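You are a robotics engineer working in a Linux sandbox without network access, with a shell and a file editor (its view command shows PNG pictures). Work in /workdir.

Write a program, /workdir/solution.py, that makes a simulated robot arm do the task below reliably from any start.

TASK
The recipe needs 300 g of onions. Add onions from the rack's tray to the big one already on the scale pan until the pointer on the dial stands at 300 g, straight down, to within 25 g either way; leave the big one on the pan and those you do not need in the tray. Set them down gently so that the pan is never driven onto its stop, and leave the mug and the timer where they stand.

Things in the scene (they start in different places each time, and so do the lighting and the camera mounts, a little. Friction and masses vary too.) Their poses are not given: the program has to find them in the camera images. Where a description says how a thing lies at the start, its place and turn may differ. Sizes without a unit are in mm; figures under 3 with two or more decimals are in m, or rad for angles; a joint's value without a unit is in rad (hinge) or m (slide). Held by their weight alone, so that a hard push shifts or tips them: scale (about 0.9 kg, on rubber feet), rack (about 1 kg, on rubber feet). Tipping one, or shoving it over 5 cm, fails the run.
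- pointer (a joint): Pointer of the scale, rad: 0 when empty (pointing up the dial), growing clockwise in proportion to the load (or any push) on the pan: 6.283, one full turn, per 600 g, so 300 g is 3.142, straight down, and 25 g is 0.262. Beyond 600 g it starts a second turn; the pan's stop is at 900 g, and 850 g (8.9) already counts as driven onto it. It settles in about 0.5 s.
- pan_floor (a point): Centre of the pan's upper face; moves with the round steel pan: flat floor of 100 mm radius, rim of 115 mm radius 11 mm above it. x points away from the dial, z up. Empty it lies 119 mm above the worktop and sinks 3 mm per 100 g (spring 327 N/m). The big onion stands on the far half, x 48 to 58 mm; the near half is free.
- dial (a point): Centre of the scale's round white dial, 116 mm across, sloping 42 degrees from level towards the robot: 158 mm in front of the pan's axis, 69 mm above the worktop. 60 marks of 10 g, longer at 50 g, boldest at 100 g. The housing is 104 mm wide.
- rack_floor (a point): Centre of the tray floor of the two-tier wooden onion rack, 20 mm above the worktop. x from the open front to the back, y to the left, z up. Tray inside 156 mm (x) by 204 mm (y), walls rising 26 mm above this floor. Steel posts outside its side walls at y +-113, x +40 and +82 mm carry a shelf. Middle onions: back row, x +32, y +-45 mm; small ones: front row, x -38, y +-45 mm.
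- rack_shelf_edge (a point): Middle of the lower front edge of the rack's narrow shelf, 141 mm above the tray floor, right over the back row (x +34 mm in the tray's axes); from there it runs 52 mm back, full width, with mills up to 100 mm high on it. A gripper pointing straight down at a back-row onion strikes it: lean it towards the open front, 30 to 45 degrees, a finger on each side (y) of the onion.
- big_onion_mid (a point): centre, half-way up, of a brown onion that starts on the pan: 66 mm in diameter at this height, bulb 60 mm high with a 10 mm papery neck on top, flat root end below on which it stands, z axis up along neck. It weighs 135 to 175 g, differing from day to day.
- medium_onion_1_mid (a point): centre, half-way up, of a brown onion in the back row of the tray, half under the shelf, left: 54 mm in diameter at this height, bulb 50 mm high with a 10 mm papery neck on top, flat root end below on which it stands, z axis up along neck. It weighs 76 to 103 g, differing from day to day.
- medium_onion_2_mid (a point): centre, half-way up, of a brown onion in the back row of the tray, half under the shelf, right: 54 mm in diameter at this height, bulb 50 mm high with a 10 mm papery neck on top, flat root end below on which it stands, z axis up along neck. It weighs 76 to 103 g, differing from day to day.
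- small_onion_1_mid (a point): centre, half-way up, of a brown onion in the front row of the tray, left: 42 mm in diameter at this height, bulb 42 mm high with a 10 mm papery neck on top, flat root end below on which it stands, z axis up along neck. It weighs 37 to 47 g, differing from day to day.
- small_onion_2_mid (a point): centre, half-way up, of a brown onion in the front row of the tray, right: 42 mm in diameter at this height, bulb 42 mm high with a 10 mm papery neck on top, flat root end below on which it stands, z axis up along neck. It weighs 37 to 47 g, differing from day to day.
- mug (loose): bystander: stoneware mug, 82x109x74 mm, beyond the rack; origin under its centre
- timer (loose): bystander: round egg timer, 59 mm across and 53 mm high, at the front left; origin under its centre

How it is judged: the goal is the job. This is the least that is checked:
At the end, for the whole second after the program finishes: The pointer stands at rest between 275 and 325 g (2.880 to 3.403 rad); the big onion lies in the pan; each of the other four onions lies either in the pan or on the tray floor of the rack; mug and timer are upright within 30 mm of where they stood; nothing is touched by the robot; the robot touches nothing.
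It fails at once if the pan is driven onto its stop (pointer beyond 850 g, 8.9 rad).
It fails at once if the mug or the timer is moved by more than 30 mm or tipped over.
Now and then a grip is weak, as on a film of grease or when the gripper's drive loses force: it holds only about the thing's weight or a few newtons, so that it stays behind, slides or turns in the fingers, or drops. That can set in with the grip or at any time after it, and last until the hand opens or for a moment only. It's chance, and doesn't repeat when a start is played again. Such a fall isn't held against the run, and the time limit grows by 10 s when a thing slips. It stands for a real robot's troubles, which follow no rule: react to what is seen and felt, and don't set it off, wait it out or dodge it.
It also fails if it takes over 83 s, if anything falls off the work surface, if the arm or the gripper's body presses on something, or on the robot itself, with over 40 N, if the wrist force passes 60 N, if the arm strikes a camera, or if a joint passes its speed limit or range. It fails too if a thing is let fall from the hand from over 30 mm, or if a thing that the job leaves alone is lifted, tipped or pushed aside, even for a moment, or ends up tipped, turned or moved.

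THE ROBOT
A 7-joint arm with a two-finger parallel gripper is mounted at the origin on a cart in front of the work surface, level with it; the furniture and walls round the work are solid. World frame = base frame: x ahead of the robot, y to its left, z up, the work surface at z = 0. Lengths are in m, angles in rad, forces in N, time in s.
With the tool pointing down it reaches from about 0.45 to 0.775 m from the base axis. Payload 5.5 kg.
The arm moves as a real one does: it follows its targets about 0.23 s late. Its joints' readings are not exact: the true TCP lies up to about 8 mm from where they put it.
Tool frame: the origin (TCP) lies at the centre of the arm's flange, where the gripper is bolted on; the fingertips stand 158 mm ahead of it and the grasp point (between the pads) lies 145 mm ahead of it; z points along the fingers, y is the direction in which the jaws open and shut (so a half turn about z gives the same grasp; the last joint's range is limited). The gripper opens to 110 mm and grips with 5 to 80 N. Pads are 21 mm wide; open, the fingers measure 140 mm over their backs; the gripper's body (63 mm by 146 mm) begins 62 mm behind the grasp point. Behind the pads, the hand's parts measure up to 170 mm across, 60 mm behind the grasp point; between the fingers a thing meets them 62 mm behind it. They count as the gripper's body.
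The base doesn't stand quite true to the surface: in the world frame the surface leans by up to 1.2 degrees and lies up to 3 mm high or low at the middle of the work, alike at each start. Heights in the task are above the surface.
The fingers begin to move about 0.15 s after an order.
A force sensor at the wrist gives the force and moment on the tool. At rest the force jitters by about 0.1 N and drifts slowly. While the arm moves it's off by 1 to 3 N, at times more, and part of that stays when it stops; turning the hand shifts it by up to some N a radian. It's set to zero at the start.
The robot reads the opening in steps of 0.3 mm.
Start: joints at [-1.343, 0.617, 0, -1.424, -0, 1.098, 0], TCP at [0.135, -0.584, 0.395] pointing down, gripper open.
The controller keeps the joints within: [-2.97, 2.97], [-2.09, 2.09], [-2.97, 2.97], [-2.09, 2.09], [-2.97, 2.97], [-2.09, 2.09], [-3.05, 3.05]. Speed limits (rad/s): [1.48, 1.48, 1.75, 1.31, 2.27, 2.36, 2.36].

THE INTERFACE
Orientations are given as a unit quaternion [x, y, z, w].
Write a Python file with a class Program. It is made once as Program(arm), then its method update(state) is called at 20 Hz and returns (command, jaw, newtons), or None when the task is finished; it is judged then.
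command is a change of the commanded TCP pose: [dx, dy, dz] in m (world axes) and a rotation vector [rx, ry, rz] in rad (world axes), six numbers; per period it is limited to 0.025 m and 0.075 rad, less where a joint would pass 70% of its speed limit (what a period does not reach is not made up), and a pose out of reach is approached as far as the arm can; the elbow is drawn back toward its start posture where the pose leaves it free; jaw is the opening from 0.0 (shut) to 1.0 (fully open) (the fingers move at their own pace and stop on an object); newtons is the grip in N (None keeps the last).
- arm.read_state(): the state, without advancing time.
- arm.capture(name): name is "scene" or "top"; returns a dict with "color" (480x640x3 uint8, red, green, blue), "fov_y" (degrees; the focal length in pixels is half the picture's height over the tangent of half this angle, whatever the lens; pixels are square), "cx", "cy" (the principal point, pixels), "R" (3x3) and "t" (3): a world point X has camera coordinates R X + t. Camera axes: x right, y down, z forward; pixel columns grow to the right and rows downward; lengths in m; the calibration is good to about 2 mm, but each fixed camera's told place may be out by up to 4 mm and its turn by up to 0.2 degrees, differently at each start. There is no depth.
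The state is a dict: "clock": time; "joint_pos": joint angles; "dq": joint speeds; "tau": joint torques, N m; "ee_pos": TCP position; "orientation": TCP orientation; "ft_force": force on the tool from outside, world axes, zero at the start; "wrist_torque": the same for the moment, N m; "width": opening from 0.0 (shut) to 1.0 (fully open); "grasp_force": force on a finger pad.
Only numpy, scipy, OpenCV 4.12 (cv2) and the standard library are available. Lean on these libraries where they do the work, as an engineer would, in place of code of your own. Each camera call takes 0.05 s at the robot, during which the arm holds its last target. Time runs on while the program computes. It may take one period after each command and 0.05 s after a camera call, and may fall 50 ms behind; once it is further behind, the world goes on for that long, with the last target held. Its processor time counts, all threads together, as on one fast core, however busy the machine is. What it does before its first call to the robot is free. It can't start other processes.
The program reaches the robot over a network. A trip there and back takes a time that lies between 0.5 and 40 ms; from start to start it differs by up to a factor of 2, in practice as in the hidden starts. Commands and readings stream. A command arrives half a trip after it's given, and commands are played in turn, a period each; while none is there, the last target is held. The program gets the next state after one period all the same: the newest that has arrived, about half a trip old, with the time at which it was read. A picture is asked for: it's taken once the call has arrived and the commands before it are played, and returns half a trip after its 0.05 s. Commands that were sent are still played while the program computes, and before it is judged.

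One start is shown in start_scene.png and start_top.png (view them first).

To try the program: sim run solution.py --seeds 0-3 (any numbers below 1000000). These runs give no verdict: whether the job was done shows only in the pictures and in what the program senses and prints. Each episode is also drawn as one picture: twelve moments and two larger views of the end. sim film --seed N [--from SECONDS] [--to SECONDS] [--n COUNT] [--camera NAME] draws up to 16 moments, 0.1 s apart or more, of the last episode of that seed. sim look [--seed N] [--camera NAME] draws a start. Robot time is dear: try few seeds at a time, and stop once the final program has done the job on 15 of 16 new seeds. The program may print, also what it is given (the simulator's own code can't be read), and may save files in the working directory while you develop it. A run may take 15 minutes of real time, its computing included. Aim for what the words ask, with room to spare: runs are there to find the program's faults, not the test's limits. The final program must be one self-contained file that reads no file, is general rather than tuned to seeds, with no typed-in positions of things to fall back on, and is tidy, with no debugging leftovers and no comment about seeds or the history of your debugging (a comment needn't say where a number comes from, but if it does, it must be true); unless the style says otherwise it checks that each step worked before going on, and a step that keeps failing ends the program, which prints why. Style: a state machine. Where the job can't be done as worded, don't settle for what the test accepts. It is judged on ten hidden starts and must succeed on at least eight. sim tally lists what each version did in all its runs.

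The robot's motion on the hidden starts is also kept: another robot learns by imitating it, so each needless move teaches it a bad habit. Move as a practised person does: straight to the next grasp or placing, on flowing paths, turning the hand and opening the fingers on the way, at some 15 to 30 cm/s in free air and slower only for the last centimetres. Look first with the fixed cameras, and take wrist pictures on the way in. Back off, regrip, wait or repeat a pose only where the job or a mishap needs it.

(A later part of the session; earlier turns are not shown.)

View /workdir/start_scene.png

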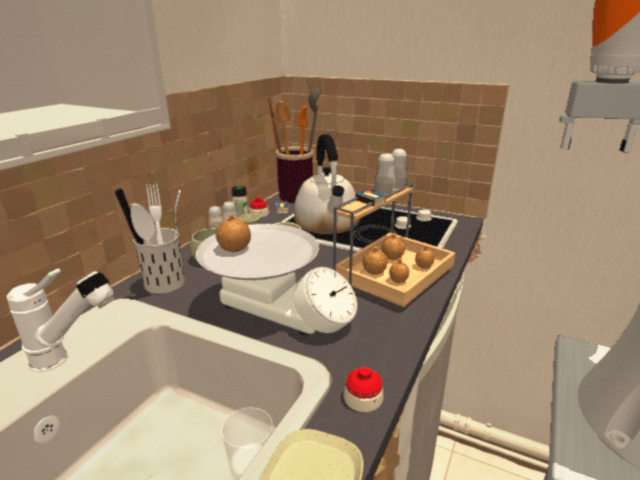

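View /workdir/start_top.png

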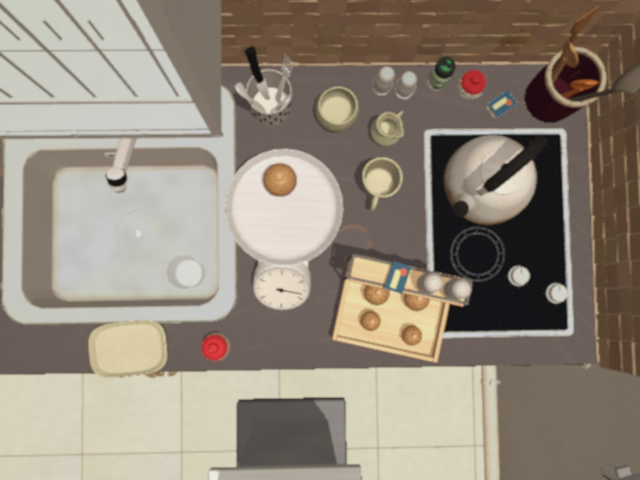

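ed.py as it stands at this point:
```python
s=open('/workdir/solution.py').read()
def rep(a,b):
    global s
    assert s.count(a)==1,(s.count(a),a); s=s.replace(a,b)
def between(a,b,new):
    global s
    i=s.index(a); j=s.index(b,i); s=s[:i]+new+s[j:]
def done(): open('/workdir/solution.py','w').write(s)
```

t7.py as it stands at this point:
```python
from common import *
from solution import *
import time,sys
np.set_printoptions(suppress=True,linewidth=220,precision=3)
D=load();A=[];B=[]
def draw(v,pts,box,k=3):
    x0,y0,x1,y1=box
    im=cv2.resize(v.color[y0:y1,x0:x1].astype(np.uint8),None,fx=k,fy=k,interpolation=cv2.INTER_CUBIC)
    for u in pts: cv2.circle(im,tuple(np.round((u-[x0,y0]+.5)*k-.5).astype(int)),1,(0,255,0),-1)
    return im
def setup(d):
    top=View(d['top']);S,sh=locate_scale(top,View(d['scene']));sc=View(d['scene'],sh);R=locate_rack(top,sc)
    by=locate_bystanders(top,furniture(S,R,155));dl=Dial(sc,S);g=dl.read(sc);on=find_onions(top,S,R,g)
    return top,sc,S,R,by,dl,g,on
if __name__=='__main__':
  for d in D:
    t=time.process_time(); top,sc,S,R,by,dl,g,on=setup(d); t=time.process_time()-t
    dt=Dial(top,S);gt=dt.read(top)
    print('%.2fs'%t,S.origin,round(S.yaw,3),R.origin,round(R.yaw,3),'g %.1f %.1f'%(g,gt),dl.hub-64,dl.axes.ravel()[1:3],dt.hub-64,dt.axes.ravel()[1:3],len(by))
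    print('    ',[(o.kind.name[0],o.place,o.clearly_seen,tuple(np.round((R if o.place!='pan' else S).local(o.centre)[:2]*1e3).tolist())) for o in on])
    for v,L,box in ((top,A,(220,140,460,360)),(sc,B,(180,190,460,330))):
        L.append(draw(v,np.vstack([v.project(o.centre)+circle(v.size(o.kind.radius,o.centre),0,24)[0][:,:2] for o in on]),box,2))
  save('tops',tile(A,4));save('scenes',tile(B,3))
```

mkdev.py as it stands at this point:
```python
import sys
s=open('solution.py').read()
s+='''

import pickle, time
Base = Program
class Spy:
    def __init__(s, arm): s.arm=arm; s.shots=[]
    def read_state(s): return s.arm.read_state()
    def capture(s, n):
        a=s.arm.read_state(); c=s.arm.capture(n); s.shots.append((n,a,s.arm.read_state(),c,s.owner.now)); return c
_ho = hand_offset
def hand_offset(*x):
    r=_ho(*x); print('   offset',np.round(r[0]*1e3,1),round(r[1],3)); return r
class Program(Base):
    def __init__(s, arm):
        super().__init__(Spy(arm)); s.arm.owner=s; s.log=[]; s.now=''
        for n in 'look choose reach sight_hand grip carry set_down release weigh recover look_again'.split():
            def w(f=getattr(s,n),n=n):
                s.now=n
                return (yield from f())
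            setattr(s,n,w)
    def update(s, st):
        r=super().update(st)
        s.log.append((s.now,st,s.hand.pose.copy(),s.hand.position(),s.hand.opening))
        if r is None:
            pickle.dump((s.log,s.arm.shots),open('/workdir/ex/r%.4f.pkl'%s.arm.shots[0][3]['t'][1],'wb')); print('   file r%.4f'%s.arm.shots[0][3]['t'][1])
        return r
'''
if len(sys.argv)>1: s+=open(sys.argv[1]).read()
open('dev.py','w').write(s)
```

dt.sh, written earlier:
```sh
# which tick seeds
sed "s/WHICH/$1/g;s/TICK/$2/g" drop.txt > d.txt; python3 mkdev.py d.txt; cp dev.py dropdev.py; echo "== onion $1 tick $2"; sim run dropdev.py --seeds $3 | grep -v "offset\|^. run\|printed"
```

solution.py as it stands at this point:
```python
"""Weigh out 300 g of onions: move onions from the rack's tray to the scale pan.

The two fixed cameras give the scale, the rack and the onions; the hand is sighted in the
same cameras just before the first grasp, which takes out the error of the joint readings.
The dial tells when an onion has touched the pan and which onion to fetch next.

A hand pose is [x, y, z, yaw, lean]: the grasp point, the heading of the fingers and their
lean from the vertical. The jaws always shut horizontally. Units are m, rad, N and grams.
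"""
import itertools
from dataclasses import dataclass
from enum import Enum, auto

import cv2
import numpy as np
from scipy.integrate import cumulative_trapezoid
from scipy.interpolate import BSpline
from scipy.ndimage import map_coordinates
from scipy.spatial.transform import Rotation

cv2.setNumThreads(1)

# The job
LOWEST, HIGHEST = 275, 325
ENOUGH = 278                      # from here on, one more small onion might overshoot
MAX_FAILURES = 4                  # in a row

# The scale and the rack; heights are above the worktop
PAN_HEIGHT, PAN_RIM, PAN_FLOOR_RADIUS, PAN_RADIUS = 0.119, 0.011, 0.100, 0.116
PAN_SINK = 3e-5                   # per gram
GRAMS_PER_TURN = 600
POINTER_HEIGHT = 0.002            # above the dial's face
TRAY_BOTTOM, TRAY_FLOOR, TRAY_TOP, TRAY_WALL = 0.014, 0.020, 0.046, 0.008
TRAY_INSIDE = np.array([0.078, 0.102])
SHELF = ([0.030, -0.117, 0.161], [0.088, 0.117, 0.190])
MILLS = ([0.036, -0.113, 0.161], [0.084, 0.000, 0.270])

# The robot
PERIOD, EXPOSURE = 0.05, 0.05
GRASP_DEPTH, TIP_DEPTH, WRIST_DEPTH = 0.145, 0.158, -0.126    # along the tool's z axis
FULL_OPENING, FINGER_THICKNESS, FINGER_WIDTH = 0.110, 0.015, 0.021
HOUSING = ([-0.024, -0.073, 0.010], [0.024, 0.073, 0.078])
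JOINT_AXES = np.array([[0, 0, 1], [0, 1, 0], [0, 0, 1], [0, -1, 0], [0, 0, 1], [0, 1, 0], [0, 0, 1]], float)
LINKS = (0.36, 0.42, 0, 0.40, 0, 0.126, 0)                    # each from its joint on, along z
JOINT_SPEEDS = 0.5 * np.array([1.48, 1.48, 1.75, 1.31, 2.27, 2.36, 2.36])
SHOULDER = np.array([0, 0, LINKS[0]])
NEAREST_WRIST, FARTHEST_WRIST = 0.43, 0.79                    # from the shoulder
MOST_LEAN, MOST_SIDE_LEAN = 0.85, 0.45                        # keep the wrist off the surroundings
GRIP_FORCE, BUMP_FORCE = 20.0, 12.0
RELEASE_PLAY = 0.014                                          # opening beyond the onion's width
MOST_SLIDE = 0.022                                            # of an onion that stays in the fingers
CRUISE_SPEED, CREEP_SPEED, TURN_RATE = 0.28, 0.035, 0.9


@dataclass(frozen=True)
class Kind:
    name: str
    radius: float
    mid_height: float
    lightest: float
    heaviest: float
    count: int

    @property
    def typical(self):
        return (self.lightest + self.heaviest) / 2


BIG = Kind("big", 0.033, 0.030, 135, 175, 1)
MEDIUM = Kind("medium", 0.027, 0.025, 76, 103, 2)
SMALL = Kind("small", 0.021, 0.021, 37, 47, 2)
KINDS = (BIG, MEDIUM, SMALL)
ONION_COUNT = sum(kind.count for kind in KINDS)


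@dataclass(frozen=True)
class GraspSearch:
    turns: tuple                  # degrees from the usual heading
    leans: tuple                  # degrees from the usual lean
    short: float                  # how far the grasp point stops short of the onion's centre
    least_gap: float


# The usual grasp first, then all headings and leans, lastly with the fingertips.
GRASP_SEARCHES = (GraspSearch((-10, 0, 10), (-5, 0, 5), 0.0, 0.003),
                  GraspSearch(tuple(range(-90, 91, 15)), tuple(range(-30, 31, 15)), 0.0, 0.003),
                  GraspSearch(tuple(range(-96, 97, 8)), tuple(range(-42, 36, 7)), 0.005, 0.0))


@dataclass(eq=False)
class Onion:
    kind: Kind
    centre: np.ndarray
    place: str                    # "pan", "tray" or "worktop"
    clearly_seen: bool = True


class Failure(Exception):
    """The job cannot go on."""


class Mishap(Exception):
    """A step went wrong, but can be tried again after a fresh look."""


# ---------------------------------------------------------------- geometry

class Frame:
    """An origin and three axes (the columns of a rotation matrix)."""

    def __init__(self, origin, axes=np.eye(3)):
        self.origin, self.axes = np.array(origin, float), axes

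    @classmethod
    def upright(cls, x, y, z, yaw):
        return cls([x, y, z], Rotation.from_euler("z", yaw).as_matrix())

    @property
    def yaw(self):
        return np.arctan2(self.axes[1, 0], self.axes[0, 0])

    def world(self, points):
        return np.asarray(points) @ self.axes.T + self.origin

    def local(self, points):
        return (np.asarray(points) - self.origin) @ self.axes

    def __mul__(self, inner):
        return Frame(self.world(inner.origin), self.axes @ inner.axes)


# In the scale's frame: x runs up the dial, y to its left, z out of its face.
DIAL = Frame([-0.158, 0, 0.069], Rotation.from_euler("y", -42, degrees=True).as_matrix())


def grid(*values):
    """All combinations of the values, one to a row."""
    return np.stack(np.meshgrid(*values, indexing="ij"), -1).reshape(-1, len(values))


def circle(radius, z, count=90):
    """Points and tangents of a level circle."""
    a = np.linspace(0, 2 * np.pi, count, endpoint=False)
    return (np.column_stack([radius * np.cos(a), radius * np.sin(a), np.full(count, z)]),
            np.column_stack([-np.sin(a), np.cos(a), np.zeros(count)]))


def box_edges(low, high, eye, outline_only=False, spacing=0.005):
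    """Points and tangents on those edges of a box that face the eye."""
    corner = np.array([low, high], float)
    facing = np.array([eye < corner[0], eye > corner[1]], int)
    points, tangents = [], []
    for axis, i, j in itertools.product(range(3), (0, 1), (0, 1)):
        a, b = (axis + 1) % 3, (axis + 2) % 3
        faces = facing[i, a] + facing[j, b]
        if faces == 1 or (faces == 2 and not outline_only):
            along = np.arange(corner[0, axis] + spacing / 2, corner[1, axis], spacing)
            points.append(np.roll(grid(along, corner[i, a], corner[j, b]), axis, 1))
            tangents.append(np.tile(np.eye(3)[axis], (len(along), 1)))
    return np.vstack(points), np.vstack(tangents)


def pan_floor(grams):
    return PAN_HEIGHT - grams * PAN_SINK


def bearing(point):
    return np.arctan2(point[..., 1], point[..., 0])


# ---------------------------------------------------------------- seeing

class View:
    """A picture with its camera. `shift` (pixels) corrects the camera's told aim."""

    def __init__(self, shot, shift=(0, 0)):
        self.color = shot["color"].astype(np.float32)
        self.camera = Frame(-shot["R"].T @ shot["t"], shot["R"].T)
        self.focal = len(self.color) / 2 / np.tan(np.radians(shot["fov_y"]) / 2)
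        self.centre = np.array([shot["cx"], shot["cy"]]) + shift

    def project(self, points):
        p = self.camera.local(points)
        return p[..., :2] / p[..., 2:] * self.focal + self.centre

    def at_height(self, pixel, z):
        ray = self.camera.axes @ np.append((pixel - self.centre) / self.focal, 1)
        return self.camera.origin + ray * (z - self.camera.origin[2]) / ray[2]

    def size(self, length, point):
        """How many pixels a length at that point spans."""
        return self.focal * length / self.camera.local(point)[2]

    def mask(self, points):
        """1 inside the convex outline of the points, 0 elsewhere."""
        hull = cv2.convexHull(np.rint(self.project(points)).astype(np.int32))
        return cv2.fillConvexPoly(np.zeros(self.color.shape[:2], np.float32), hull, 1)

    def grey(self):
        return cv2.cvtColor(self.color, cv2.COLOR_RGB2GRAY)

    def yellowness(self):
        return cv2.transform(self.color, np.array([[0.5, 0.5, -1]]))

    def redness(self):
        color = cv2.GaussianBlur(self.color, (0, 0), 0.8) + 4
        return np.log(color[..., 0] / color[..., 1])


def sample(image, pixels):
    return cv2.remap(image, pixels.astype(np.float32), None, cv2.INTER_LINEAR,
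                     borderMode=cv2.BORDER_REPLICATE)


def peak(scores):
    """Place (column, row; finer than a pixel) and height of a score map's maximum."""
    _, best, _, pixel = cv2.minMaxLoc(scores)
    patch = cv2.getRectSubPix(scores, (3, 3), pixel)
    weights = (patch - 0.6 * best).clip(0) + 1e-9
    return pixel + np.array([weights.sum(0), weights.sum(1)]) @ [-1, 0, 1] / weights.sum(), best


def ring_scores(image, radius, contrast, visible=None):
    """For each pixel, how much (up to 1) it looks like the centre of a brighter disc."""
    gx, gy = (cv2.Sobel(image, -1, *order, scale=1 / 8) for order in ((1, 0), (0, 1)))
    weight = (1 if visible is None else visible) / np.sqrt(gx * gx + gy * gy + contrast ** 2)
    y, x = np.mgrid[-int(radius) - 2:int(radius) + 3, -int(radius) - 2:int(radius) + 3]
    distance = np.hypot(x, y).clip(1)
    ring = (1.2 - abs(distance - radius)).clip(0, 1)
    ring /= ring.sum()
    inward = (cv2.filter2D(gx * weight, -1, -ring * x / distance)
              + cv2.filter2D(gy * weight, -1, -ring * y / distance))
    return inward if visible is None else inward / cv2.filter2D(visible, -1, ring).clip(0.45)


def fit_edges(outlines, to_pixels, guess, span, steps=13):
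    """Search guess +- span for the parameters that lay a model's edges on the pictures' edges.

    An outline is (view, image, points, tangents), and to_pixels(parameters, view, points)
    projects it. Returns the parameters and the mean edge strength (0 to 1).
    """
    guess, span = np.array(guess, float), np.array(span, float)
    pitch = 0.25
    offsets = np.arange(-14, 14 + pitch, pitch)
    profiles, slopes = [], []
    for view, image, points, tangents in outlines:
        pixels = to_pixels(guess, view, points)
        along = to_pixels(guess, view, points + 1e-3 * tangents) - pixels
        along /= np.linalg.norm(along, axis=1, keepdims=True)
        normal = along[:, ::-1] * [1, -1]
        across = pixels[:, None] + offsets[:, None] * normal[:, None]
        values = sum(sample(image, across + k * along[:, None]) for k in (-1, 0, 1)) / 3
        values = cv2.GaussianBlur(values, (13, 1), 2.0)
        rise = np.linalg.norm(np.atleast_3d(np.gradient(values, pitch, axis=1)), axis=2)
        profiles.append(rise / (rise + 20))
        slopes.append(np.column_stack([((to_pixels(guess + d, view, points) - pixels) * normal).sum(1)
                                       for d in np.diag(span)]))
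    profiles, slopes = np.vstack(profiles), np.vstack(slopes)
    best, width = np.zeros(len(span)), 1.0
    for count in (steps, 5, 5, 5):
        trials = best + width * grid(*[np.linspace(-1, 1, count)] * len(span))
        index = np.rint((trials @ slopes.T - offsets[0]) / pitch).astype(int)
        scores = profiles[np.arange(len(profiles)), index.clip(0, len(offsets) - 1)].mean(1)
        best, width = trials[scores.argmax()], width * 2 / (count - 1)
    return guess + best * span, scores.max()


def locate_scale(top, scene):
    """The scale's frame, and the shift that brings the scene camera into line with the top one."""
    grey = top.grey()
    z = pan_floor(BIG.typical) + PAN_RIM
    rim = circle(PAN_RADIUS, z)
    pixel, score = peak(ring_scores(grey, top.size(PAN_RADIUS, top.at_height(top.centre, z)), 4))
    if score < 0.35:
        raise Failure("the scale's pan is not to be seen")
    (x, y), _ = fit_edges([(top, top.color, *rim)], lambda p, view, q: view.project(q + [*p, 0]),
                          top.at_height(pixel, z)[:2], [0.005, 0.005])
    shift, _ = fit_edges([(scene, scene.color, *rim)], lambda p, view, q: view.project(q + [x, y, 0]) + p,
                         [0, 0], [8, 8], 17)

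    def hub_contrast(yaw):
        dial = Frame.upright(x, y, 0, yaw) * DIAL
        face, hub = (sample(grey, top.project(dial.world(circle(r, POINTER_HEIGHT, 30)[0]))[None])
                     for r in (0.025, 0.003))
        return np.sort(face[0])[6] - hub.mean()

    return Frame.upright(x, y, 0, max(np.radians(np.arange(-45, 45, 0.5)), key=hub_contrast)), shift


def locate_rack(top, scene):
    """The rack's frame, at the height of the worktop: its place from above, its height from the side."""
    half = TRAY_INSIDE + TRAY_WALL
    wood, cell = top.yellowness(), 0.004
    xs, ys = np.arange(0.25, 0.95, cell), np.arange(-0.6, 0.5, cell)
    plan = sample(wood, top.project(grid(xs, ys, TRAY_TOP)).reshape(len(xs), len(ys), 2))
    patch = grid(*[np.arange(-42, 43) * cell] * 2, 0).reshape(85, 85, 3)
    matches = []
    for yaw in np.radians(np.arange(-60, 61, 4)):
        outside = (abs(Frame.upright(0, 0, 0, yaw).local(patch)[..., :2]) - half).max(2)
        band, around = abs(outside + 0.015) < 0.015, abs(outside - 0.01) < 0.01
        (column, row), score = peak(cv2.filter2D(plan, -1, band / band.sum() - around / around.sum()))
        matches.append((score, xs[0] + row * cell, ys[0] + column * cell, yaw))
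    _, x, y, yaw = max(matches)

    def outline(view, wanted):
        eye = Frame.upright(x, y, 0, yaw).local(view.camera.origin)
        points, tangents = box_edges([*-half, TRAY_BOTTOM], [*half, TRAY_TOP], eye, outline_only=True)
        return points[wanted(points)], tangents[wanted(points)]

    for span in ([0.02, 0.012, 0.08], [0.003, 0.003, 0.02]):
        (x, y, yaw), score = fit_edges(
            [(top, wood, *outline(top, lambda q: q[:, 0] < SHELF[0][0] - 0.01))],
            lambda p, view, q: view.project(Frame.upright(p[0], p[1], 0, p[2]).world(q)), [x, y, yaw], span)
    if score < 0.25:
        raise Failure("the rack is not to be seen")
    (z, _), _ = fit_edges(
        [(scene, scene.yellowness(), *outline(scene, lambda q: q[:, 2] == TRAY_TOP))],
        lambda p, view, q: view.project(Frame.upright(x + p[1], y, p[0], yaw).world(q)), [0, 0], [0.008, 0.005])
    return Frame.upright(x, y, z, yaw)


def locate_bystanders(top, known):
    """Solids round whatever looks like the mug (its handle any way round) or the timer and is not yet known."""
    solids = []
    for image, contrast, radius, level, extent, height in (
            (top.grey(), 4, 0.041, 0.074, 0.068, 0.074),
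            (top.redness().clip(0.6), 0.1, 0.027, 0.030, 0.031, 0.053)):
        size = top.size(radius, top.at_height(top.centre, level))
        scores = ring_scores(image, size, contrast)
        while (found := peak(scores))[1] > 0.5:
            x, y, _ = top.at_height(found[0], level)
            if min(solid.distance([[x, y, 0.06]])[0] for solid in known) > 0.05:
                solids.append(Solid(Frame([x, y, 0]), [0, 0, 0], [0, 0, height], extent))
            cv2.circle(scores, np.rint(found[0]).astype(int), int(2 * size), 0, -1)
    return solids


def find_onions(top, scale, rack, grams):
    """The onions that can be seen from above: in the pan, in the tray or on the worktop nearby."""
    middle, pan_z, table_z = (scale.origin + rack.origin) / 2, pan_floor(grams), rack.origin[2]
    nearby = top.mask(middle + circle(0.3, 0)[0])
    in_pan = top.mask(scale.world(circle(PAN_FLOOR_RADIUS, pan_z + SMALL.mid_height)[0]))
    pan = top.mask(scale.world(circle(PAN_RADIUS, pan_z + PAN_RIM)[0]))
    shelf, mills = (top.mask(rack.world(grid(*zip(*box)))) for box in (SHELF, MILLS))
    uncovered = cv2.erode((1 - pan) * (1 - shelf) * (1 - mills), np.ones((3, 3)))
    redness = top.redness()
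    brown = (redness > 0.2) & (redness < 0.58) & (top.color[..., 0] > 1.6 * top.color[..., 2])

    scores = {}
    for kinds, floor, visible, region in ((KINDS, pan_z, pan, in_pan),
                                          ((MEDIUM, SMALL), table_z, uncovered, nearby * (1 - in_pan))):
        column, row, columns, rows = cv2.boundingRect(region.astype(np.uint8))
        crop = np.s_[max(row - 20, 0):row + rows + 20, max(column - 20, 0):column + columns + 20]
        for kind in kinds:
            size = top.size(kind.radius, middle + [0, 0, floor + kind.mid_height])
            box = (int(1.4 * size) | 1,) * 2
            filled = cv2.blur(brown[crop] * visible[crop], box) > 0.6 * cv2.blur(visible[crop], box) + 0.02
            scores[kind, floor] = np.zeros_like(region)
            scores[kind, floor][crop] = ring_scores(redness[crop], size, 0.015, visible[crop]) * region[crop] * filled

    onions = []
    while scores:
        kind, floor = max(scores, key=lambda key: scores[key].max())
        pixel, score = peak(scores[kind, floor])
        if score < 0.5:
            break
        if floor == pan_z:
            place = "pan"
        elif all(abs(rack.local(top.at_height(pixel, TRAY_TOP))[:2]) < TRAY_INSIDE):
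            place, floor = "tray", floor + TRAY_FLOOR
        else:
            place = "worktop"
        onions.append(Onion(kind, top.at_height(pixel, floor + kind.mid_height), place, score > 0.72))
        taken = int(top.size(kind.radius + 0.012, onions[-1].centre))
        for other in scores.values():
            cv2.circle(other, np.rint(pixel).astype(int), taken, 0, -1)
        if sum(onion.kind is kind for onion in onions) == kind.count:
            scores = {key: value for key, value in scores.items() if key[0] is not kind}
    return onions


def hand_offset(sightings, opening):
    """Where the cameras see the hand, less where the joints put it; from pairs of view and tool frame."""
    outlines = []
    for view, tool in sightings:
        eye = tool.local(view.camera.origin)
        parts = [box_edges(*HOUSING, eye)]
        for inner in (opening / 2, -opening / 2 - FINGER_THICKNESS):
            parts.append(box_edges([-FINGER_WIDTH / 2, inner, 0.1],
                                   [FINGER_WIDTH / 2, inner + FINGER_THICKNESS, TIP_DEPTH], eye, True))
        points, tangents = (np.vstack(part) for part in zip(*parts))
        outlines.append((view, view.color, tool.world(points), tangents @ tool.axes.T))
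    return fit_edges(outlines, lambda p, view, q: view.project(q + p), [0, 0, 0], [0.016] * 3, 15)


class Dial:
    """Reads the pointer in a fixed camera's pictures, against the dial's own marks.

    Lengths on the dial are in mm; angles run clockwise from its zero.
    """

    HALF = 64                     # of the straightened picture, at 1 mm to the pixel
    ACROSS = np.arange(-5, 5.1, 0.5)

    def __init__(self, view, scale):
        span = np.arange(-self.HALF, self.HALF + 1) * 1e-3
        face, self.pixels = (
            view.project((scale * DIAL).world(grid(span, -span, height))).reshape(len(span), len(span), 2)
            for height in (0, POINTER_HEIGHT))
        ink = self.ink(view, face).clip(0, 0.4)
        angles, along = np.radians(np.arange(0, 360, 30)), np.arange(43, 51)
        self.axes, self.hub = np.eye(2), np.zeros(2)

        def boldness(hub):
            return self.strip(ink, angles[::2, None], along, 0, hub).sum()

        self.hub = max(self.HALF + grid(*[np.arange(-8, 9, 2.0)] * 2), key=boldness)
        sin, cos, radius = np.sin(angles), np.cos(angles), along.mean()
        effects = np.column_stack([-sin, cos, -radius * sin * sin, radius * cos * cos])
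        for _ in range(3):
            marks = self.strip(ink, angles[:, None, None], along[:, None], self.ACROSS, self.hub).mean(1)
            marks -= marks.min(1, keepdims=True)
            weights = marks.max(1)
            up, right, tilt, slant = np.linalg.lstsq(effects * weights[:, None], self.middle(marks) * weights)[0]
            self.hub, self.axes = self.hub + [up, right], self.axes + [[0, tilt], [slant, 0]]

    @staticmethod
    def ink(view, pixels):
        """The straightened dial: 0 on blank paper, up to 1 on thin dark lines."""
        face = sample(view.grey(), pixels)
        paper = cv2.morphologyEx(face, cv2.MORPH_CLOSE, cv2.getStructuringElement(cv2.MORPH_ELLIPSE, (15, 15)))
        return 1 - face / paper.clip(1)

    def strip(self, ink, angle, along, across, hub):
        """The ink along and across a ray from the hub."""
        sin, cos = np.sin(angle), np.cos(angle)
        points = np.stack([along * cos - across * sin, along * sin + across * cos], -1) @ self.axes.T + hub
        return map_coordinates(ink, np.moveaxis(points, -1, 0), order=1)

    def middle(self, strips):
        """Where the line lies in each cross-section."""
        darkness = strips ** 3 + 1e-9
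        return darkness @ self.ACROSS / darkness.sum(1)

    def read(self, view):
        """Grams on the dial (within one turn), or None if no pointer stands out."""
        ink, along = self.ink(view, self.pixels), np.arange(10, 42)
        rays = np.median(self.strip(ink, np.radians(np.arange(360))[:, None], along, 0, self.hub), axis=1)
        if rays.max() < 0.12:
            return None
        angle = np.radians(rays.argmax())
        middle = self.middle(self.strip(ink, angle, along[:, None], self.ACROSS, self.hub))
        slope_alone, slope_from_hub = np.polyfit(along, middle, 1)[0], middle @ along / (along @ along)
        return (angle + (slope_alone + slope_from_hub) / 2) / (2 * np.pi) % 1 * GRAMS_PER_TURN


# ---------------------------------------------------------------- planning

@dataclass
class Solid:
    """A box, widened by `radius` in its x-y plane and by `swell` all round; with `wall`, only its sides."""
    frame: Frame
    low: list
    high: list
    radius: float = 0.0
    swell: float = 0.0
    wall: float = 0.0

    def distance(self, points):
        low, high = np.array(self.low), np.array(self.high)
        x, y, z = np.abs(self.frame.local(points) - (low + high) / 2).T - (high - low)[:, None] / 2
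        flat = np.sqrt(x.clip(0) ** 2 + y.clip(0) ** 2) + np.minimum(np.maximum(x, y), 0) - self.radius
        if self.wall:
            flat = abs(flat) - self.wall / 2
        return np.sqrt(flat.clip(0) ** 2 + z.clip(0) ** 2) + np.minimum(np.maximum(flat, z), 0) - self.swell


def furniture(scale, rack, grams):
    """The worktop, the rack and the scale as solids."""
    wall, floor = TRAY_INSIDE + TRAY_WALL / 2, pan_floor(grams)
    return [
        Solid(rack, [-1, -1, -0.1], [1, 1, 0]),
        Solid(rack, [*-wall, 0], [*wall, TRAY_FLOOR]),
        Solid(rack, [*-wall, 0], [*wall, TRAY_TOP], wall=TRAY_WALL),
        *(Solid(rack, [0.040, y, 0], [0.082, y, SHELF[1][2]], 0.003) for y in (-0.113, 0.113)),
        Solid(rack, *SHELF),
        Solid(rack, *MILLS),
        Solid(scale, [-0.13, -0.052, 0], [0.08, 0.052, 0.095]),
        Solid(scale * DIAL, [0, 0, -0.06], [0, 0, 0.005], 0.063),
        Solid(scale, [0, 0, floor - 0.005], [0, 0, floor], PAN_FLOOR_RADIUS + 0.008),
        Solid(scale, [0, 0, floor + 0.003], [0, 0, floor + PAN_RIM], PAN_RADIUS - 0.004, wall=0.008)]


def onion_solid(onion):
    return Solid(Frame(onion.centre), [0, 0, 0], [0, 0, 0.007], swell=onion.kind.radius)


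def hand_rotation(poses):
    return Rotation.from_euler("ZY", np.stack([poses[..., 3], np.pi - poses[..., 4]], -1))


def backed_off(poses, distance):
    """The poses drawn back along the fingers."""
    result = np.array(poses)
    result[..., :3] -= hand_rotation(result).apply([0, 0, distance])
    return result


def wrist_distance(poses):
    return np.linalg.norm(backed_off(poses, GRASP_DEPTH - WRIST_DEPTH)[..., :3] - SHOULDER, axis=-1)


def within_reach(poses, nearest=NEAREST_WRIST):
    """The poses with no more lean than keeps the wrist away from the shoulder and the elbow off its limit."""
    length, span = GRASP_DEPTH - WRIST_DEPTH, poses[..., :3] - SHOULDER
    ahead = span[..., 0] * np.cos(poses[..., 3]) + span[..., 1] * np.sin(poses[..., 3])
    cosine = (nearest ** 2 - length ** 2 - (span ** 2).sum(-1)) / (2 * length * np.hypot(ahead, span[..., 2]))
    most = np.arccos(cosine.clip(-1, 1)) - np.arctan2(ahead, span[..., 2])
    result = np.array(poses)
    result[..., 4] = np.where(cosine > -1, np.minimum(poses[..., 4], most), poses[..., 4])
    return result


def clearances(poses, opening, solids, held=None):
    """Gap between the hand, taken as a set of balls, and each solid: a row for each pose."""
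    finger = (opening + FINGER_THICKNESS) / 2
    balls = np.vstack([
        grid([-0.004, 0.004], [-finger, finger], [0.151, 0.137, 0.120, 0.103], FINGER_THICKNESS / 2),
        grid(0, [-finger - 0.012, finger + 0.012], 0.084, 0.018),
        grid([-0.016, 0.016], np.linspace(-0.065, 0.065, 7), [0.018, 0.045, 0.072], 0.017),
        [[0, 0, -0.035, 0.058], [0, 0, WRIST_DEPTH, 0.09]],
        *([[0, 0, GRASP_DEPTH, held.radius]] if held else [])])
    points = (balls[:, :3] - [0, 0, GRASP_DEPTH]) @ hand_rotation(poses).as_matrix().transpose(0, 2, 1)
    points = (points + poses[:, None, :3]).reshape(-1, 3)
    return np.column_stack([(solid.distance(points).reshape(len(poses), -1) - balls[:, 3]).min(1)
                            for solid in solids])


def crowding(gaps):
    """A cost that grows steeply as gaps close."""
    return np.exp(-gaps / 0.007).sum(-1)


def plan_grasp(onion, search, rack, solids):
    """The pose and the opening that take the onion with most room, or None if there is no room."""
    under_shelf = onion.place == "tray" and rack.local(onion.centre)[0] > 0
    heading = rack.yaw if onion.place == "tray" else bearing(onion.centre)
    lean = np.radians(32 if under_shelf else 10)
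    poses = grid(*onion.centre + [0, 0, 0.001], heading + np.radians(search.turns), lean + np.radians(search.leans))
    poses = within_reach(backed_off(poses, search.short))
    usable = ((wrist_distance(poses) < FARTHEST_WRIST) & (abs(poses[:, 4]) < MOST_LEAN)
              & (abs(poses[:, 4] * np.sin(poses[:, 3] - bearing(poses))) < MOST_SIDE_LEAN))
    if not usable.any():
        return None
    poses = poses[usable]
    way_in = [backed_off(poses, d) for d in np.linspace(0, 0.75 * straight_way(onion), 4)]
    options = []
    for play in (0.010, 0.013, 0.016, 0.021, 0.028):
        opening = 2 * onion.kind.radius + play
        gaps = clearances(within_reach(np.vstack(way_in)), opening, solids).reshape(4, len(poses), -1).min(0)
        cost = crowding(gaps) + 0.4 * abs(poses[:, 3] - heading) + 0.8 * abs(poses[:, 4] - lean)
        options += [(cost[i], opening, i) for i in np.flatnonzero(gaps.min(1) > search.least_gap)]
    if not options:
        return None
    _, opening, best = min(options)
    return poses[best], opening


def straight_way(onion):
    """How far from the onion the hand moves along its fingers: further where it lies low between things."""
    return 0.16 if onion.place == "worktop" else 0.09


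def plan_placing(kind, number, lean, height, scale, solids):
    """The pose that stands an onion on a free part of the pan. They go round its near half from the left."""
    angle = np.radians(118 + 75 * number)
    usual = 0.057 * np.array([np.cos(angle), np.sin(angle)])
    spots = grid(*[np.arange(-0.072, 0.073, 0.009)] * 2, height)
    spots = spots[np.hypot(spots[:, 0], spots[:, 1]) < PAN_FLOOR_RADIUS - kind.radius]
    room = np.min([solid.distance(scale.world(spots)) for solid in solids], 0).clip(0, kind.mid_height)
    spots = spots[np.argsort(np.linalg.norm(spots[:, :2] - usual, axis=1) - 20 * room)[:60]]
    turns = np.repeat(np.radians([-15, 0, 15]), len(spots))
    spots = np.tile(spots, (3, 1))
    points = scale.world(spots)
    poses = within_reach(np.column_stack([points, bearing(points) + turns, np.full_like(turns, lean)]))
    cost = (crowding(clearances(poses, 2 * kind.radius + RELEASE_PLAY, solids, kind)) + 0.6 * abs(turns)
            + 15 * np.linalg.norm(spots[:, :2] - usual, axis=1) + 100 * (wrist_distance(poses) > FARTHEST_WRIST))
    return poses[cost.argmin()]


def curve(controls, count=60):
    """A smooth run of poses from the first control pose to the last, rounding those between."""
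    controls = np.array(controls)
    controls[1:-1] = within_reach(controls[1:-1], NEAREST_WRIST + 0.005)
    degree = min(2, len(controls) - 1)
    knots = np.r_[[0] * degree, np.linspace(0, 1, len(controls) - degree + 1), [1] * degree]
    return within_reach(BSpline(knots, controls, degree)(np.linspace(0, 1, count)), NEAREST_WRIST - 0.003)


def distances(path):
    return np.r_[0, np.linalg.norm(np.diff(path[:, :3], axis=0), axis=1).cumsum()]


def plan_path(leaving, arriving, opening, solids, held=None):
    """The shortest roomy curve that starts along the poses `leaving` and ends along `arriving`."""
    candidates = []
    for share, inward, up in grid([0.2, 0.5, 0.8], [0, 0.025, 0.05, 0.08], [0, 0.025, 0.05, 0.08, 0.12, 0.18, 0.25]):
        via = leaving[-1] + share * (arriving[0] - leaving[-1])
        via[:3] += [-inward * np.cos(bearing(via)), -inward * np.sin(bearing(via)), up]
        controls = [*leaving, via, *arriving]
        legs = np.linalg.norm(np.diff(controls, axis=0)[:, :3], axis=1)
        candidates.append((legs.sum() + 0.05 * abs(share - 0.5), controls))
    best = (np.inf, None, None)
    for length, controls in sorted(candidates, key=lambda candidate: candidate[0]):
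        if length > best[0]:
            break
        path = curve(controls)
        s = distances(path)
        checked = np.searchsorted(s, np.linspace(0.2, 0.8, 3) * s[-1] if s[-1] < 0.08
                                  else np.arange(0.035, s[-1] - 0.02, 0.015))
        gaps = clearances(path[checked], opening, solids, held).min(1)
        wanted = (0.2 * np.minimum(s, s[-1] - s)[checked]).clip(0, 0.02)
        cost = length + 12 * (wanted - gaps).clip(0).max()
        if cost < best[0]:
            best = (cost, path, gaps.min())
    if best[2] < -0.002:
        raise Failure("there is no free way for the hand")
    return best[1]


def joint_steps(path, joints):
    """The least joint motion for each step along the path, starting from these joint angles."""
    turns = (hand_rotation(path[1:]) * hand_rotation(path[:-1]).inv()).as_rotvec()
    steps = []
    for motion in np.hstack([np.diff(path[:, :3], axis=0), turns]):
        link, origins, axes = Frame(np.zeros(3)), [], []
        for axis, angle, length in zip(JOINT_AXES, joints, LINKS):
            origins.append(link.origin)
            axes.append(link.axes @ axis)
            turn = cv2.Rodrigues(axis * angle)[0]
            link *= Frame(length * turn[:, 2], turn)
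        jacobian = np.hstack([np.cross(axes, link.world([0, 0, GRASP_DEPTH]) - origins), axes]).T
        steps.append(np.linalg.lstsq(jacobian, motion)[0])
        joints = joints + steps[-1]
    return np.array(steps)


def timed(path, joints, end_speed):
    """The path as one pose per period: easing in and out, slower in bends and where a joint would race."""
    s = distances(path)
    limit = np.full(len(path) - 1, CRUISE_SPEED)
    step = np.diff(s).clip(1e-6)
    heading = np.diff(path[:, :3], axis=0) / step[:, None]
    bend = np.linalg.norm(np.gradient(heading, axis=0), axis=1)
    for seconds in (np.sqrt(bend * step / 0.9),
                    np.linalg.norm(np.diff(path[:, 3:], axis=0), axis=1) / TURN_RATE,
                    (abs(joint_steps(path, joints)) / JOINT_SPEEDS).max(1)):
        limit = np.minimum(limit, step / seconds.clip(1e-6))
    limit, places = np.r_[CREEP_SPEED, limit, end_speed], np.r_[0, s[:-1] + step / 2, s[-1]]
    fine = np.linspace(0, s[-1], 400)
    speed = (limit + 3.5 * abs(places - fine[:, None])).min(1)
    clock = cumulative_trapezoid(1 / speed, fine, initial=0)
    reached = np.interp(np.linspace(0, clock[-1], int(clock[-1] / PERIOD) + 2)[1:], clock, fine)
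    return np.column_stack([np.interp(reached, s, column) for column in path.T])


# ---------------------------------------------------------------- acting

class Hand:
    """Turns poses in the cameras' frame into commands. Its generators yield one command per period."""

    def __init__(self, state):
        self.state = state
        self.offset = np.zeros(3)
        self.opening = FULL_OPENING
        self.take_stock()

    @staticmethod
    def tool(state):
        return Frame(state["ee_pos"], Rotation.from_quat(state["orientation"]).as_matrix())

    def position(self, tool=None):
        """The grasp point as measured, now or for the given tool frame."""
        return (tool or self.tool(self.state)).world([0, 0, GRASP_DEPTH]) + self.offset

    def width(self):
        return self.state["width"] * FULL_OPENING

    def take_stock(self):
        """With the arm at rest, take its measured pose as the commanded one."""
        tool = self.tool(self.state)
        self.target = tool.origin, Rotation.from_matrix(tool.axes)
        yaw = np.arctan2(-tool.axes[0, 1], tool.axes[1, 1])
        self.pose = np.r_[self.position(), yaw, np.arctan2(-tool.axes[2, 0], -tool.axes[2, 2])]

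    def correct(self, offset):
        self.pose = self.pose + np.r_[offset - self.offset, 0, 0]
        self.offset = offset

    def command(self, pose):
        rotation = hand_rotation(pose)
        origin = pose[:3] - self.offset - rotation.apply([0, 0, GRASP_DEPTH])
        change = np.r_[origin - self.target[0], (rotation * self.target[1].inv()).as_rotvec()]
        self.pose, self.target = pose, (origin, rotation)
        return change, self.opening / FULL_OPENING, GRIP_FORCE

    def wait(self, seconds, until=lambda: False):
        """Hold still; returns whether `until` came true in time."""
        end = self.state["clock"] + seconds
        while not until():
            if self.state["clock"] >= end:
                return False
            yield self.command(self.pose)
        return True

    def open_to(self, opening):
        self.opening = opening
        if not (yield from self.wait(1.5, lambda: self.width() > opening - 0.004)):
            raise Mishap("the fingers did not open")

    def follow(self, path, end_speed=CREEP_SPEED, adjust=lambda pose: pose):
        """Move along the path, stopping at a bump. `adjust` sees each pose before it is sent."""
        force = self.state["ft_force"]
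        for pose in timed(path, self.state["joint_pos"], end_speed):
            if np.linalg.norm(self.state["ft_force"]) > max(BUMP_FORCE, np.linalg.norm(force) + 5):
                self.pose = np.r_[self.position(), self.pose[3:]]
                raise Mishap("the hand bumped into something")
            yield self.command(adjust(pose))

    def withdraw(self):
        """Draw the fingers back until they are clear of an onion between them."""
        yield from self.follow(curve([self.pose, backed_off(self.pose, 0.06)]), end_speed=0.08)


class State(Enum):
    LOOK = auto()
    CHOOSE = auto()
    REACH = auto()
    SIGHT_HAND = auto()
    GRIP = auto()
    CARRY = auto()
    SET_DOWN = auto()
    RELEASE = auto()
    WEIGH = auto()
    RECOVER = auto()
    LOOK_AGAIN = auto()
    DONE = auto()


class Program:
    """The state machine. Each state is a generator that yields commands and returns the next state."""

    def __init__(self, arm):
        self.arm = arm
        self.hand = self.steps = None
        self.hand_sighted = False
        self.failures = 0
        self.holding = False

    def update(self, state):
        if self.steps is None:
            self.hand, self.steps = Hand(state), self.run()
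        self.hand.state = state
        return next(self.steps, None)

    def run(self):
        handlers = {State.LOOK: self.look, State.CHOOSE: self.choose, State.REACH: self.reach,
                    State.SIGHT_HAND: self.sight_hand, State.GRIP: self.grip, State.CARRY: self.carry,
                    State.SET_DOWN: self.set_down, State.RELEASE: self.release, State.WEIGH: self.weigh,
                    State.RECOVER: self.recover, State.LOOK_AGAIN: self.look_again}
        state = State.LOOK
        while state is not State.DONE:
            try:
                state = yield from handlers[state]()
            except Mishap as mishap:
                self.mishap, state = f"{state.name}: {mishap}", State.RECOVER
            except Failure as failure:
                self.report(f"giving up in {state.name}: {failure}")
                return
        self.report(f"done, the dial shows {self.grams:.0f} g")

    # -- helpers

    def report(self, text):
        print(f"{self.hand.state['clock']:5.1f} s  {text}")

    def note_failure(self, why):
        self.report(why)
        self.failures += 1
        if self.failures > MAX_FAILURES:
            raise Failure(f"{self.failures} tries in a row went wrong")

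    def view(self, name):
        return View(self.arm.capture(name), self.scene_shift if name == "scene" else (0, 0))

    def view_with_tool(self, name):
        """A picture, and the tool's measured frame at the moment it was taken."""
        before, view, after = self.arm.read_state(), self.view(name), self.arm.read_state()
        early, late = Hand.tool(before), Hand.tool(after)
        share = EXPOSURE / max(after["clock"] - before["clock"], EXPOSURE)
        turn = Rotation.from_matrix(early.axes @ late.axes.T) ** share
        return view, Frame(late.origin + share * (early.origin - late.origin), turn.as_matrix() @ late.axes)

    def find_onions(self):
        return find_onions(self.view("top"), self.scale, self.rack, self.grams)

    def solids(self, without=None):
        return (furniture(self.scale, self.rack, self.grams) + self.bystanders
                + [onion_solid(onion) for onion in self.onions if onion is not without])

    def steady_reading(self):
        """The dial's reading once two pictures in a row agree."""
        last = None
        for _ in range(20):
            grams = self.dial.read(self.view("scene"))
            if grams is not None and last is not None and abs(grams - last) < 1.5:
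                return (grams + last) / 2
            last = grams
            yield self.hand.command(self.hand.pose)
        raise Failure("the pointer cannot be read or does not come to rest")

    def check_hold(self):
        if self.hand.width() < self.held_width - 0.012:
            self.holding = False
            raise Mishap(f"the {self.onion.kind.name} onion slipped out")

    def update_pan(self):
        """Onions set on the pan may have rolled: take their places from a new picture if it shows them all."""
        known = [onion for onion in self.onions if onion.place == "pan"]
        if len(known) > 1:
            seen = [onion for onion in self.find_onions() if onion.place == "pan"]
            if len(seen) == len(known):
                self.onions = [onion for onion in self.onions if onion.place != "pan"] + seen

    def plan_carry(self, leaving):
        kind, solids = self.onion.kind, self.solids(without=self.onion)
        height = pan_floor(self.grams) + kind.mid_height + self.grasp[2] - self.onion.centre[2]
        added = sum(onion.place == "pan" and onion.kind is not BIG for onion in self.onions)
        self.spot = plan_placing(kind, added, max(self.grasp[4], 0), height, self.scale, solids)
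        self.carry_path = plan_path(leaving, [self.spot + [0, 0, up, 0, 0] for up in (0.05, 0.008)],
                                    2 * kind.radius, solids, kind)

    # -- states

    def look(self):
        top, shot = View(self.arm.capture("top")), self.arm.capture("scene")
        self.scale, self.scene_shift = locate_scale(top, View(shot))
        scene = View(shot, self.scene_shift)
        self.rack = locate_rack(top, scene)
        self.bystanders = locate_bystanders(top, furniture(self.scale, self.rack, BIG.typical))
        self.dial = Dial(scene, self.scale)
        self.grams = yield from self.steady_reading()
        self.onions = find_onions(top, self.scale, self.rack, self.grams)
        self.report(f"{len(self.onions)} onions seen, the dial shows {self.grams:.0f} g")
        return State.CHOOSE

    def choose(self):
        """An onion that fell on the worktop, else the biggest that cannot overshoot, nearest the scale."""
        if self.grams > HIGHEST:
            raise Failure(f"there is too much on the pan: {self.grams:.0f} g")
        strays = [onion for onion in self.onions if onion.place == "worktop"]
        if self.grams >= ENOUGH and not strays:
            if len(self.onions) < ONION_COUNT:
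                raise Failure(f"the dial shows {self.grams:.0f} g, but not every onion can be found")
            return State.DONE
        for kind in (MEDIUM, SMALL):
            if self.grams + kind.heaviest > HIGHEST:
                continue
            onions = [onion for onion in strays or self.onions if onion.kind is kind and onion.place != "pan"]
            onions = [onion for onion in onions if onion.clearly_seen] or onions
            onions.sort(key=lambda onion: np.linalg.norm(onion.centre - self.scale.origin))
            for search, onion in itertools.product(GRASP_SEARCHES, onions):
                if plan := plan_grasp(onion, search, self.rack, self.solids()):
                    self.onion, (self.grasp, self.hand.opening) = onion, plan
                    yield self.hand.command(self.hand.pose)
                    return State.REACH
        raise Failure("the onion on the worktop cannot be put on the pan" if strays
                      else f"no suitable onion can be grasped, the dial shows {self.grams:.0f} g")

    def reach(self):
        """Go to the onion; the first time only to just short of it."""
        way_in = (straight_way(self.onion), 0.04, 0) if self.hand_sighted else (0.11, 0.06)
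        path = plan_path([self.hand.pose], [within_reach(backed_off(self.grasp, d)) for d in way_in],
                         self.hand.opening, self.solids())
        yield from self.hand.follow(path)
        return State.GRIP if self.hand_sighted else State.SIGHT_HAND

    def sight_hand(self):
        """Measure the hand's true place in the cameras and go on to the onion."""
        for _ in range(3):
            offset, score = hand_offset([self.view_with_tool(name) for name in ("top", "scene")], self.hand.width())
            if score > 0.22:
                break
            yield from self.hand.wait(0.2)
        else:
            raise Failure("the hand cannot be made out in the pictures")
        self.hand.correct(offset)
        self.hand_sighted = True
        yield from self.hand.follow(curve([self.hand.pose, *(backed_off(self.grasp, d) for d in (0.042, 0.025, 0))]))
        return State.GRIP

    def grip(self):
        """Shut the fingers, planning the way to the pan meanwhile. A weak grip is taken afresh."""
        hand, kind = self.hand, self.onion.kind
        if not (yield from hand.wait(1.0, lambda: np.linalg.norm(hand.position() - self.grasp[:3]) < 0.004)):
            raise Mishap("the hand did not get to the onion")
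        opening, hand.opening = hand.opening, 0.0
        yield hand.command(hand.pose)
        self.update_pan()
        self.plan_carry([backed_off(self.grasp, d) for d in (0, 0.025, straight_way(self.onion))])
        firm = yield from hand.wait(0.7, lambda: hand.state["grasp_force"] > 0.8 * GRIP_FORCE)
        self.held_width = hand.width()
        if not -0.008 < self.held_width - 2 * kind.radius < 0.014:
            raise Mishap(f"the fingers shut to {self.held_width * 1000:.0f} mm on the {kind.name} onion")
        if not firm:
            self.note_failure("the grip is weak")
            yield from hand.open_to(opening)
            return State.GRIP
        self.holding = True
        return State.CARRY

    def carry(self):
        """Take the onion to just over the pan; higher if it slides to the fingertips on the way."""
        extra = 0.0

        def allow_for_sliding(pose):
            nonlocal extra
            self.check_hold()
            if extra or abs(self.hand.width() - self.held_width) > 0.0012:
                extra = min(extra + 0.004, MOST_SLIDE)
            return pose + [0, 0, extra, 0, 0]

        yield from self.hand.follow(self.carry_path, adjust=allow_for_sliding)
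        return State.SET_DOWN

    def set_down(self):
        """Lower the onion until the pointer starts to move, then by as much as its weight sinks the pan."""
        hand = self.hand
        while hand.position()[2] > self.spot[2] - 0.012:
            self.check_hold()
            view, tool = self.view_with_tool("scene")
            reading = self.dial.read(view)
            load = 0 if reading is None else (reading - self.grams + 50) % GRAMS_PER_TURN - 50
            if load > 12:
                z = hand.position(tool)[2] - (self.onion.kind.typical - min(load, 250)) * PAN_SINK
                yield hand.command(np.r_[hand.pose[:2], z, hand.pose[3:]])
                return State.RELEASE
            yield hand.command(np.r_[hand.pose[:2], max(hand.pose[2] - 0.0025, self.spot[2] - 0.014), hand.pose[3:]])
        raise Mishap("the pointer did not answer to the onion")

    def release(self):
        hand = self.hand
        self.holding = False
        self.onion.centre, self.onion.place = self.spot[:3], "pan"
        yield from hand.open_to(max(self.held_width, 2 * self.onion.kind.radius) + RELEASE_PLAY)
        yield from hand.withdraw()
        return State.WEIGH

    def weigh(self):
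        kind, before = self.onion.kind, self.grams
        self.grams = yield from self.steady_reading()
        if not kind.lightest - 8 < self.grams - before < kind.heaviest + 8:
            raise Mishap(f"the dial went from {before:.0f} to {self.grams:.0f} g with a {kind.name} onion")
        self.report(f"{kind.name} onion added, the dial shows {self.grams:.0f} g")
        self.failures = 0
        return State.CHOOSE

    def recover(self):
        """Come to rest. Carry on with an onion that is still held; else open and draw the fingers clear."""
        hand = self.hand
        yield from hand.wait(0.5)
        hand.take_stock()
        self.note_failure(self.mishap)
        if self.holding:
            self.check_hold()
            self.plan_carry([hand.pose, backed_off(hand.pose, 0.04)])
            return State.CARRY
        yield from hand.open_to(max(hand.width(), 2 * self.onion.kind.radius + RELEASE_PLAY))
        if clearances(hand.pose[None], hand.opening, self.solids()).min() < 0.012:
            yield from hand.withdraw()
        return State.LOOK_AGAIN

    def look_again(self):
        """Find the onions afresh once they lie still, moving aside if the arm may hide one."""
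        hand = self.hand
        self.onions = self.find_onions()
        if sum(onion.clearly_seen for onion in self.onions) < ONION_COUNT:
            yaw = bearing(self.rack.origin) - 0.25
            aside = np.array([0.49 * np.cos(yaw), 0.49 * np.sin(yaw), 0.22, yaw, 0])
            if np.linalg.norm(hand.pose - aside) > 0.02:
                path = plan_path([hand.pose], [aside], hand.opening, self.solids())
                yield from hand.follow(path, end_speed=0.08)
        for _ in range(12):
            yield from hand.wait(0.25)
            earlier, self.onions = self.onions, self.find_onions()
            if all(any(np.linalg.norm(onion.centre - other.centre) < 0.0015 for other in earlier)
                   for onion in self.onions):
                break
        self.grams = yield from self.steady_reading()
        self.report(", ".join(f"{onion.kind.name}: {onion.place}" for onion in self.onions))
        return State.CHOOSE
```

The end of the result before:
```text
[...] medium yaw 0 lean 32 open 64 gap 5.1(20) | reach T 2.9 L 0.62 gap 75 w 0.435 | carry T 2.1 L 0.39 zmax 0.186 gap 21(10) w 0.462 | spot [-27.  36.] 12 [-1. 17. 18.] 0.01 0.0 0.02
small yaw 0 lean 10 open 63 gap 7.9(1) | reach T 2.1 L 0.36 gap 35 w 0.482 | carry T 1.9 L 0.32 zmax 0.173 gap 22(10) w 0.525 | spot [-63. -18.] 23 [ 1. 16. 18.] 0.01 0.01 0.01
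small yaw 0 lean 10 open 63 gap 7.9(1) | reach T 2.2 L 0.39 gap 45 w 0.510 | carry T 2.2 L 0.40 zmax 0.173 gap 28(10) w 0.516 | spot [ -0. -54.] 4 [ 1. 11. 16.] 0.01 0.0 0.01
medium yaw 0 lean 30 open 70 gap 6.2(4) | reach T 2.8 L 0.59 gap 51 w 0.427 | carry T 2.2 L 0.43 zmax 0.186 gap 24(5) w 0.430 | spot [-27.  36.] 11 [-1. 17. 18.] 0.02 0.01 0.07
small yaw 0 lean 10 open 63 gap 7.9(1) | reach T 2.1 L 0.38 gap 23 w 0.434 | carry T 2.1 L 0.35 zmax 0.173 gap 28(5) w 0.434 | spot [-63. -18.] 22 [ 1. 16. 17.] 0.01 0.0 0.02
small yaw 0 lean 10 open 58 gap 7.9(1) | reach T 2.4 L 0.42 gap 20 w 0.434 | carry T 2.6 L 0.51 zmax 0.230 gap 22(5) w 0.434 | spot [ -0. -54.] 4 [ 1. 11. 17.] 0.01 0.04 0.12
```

```bash
cd /workdir; python3 - <<'E'
from ed import *
rep('''LOWEST, HIGHEST = 275, 325
ENOUGH = 278                      # from here on, one more small onion might overshoot
''','''HIGHEST = 325
ENOUGH = 278                      # from here on, one more small onion might overshoot
ROOM_FOR_MEDIUM = 219             # below this, even the heaviest medium onion leaves a margin
''')
rep('''        for kind in (MEDIUM, SMALL):
            if self.grams + kind.heaviest > HIGHEST:
                continue
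''','''        for kind, limit in ((MEDIUM, ROOM_FOR_MEDIUM), (SMALL, ENOUGH)):
            if self.grams >= limit:
                continue
''')
rep("size = top.size(kind.radius, middle + [0, 0, floor + kind.mid_height])","size = top.size(0.98 * kind.radius, middle + [0, 0, floor + kind.mid_height])")
done()
E
python3 t7.py | grep -v '^  ' | sed 's/.* g //' | awk '{d=$1-$2; s+=d; q+=d*d; n++; if(d*d>m)m=d*d} END{print "scene-top mean",s/n,"rms",sqrt(q/n),"max",sqrt(m)}'
sed -i 's/TICK + 4:/TICK + LEN:/' drop.txt; sed -i 's|s/TICK/$2/g|s/TICK/$2/g;s/LEN/${4:-4}/g|' dt.sh
cat > weak.txt <<'E'

Logged = Program
class Program(Logged):
    def update(s, st):
        r = super().update(st)
        if r and s.now == 'grip' and s.failures == 0 and s.grams < 200: r = (r[0], r[1], 5.0)
        return r
E
python3 mkdev.py weak.txt; sim run dev.py --seeds 100 | grep -v printed
sh dt.sh 1 1 101 8; sh dt.sh 2 1 102 8; sh dt.sh 2 19 5;  sh dt.sh 1 30 103; sh dt.sh 2 13 104; sh dt.sh 1 17 105
```

```text
scene-top mean 0.433333 rms 1.37881 max 3.9
seed 100: ran (25.17 s, 0.45 s of it while the program computed)
  peaks (forces smoothed over 0.04 s; joint_speed as a share of its limit): {'wrist_N': 9.15, 'joint_speed': 0.49}
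      0.5 s  5 onions seen, the dial shows 142 g
       offset [-2.6 -9.7 -1.4] 0.408
      5.4 s  the grip is weak
     10.0 s  medium onion added, the dial shows 228 g
     16.6 s  small onion added, the dial shows 266 g
     23.8 s  small onion added, the dial shows 313 g
     23.8 s  done, the dial shows 313 g
       file r0.5790
seed 100 drawn, picture: /workdir/pics/film_57_100.png
1 run
== onion 1 tick 1
seed 101: ran (22.0 s, 0.4 s of it while the program computed)
  peaks (forces smoothed over 0.04 s; joint_speed as a share of its limit): {'wrist_N': 5.67, 'joint_speed': 0.48}
      0.4 s  5 onions seen, the dial shows 155 g
       injected drop
      5.9 s  CARRY: the medium onion slipped out
      8.3 s  big: pan, small: tray, small: tray, medium: tray, medium: tray
     14.4 s  medium onion added, the dial shows 257 g
     20.6 s  small onion added, the dial shows 304 g
     20.6 s  done, the dial shows 304 g
       file r0.5884
seed 101 drawn, picture: /workdir/pics/film_58_101.png
== onion 2 tick 1
seed 102: ran (22.35 s, 0.44 s of it while the program computed)
  peaks (forces smoothed over 0.04 s; joint_speed as a share of its limit): {'wrist_N': 5.12, 'joint_speed': 0.47}
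      0.4 s  5 onions seen, the dial shows 170 g
      8.8 s  medium onion added, the dial shows 251 g
       injected drop
     12.5 s  CARRY: the small onion slipped out
     15.0 s  big: pan, medium: pan, small: tray, small: tray, medium: tray
     21.0 s  small onion added, the dial shows 297 g
     21.0 s  done, the dial shows 297 g
       file r0.5739
seed 102 drawn, picture: /workdir/pics/film_59_102.png
== onion 2 tick 19
seed 5: ran (17.75 s, 0.57 s of it while the program computed)
  peaks (forces smoothed over 0.04 s; joint_speed as a share of its limit): {'wrist_N': 6.08, 'joint_speed': 0.49}
      0.4 s  5 onions seen, the dial shows 168 g
      8.8 s  medium onion added, the dial shows 253 g
       injected drop
     13.3 s  CARRY: the small onion slipped out
     16.1 s  big: pan, medium: pan, medium: tray, small: tray, small: worktop
     16.1 s  giving up in CHOOSE: the onion on the worktop cannot be put on the pan
       file r0.5802
seed 5 drawn, picture: /workdir/pics/film_60_5.png
== onion 1 tick 30
seed 103: ran (17.94 s, 0.5 s of it while the program computed)
  peaks (forces smoothed over 0.04 s; joint_speed as a share of its limit): {'wrist_N': 6.21, 'joint_speed': 0.46}
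      0.4 s  5 onions seen, the dial shows 142 g
       injected drop
      7.3 s  CARRY: the medium onion slipped out
     10.5 s  big: pan, medium: tray, small: tray, small: tray, medium: pan
     16.6 s  small onion added, the dial shows 281 g
     16.6 s  done, the dial shows 281 g
       file r0.5938
seed 103 drawn, picture: /workdir/pics/film_61_103.png
== onion 2 tick 13
seed 104: ran (25.18 s, 0.86 s of it while the program computed)
  peaks (forces smoothed over 0.04 s; joint_speed as a share of its limit): {'wrist_N': 18.51, 'joint_speed': 0.53}
      0.5 s  5 onions seen, the dial shows 155 g
      8.8 s  medium onion added, the dial shows 255 g
       injected drop
     13.1 s  CARRY: the small onion slipped out
     15.7 s  medium: pan, big: pan, small: tray, medium: tray, small: tray
     20.0 s  CARRY: the hand bumped into something
     20.5 s  RECOVER: the small onion slipped out
     23.4 s  medium: pan, big: pan, small: tray, small: worktop, medium: worktop
     23.4 s  giving up in CHOOSE: the onion on the worktop cannot be put on the pan
       file r0.5650
seed 104 drawn, picture: /workdir/pics/film_62_104.png
== onion 1 tick 17
seed 105: ran (30.79 s, 0.62 s of it while the program computed)
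  peaks (forces smoothed over 0.04 s; joint_speed as a share of its limit): {'wrist_N': 6.18, 'joint_speed': 0.52}
      0.4 s  5 onions seen, the dial shows 150 g
       injected drop
      6.6 s  CARRY: the medium onion slipped out
      9.2 s  big: pan, small: tray, small: tray, medium: tray, medium: tray
     15.5 s  medium onion added, the dial shows 231 g
     22.1 s  small onion added, the dial shows 271 g
     29.4 s  small onion added, the dial shows 311 g
     29.4 s  done, the dial shows 311 g
       file r0.5722
seed 105 drawn, picture: /workdir/pics/film_63_105.png
```

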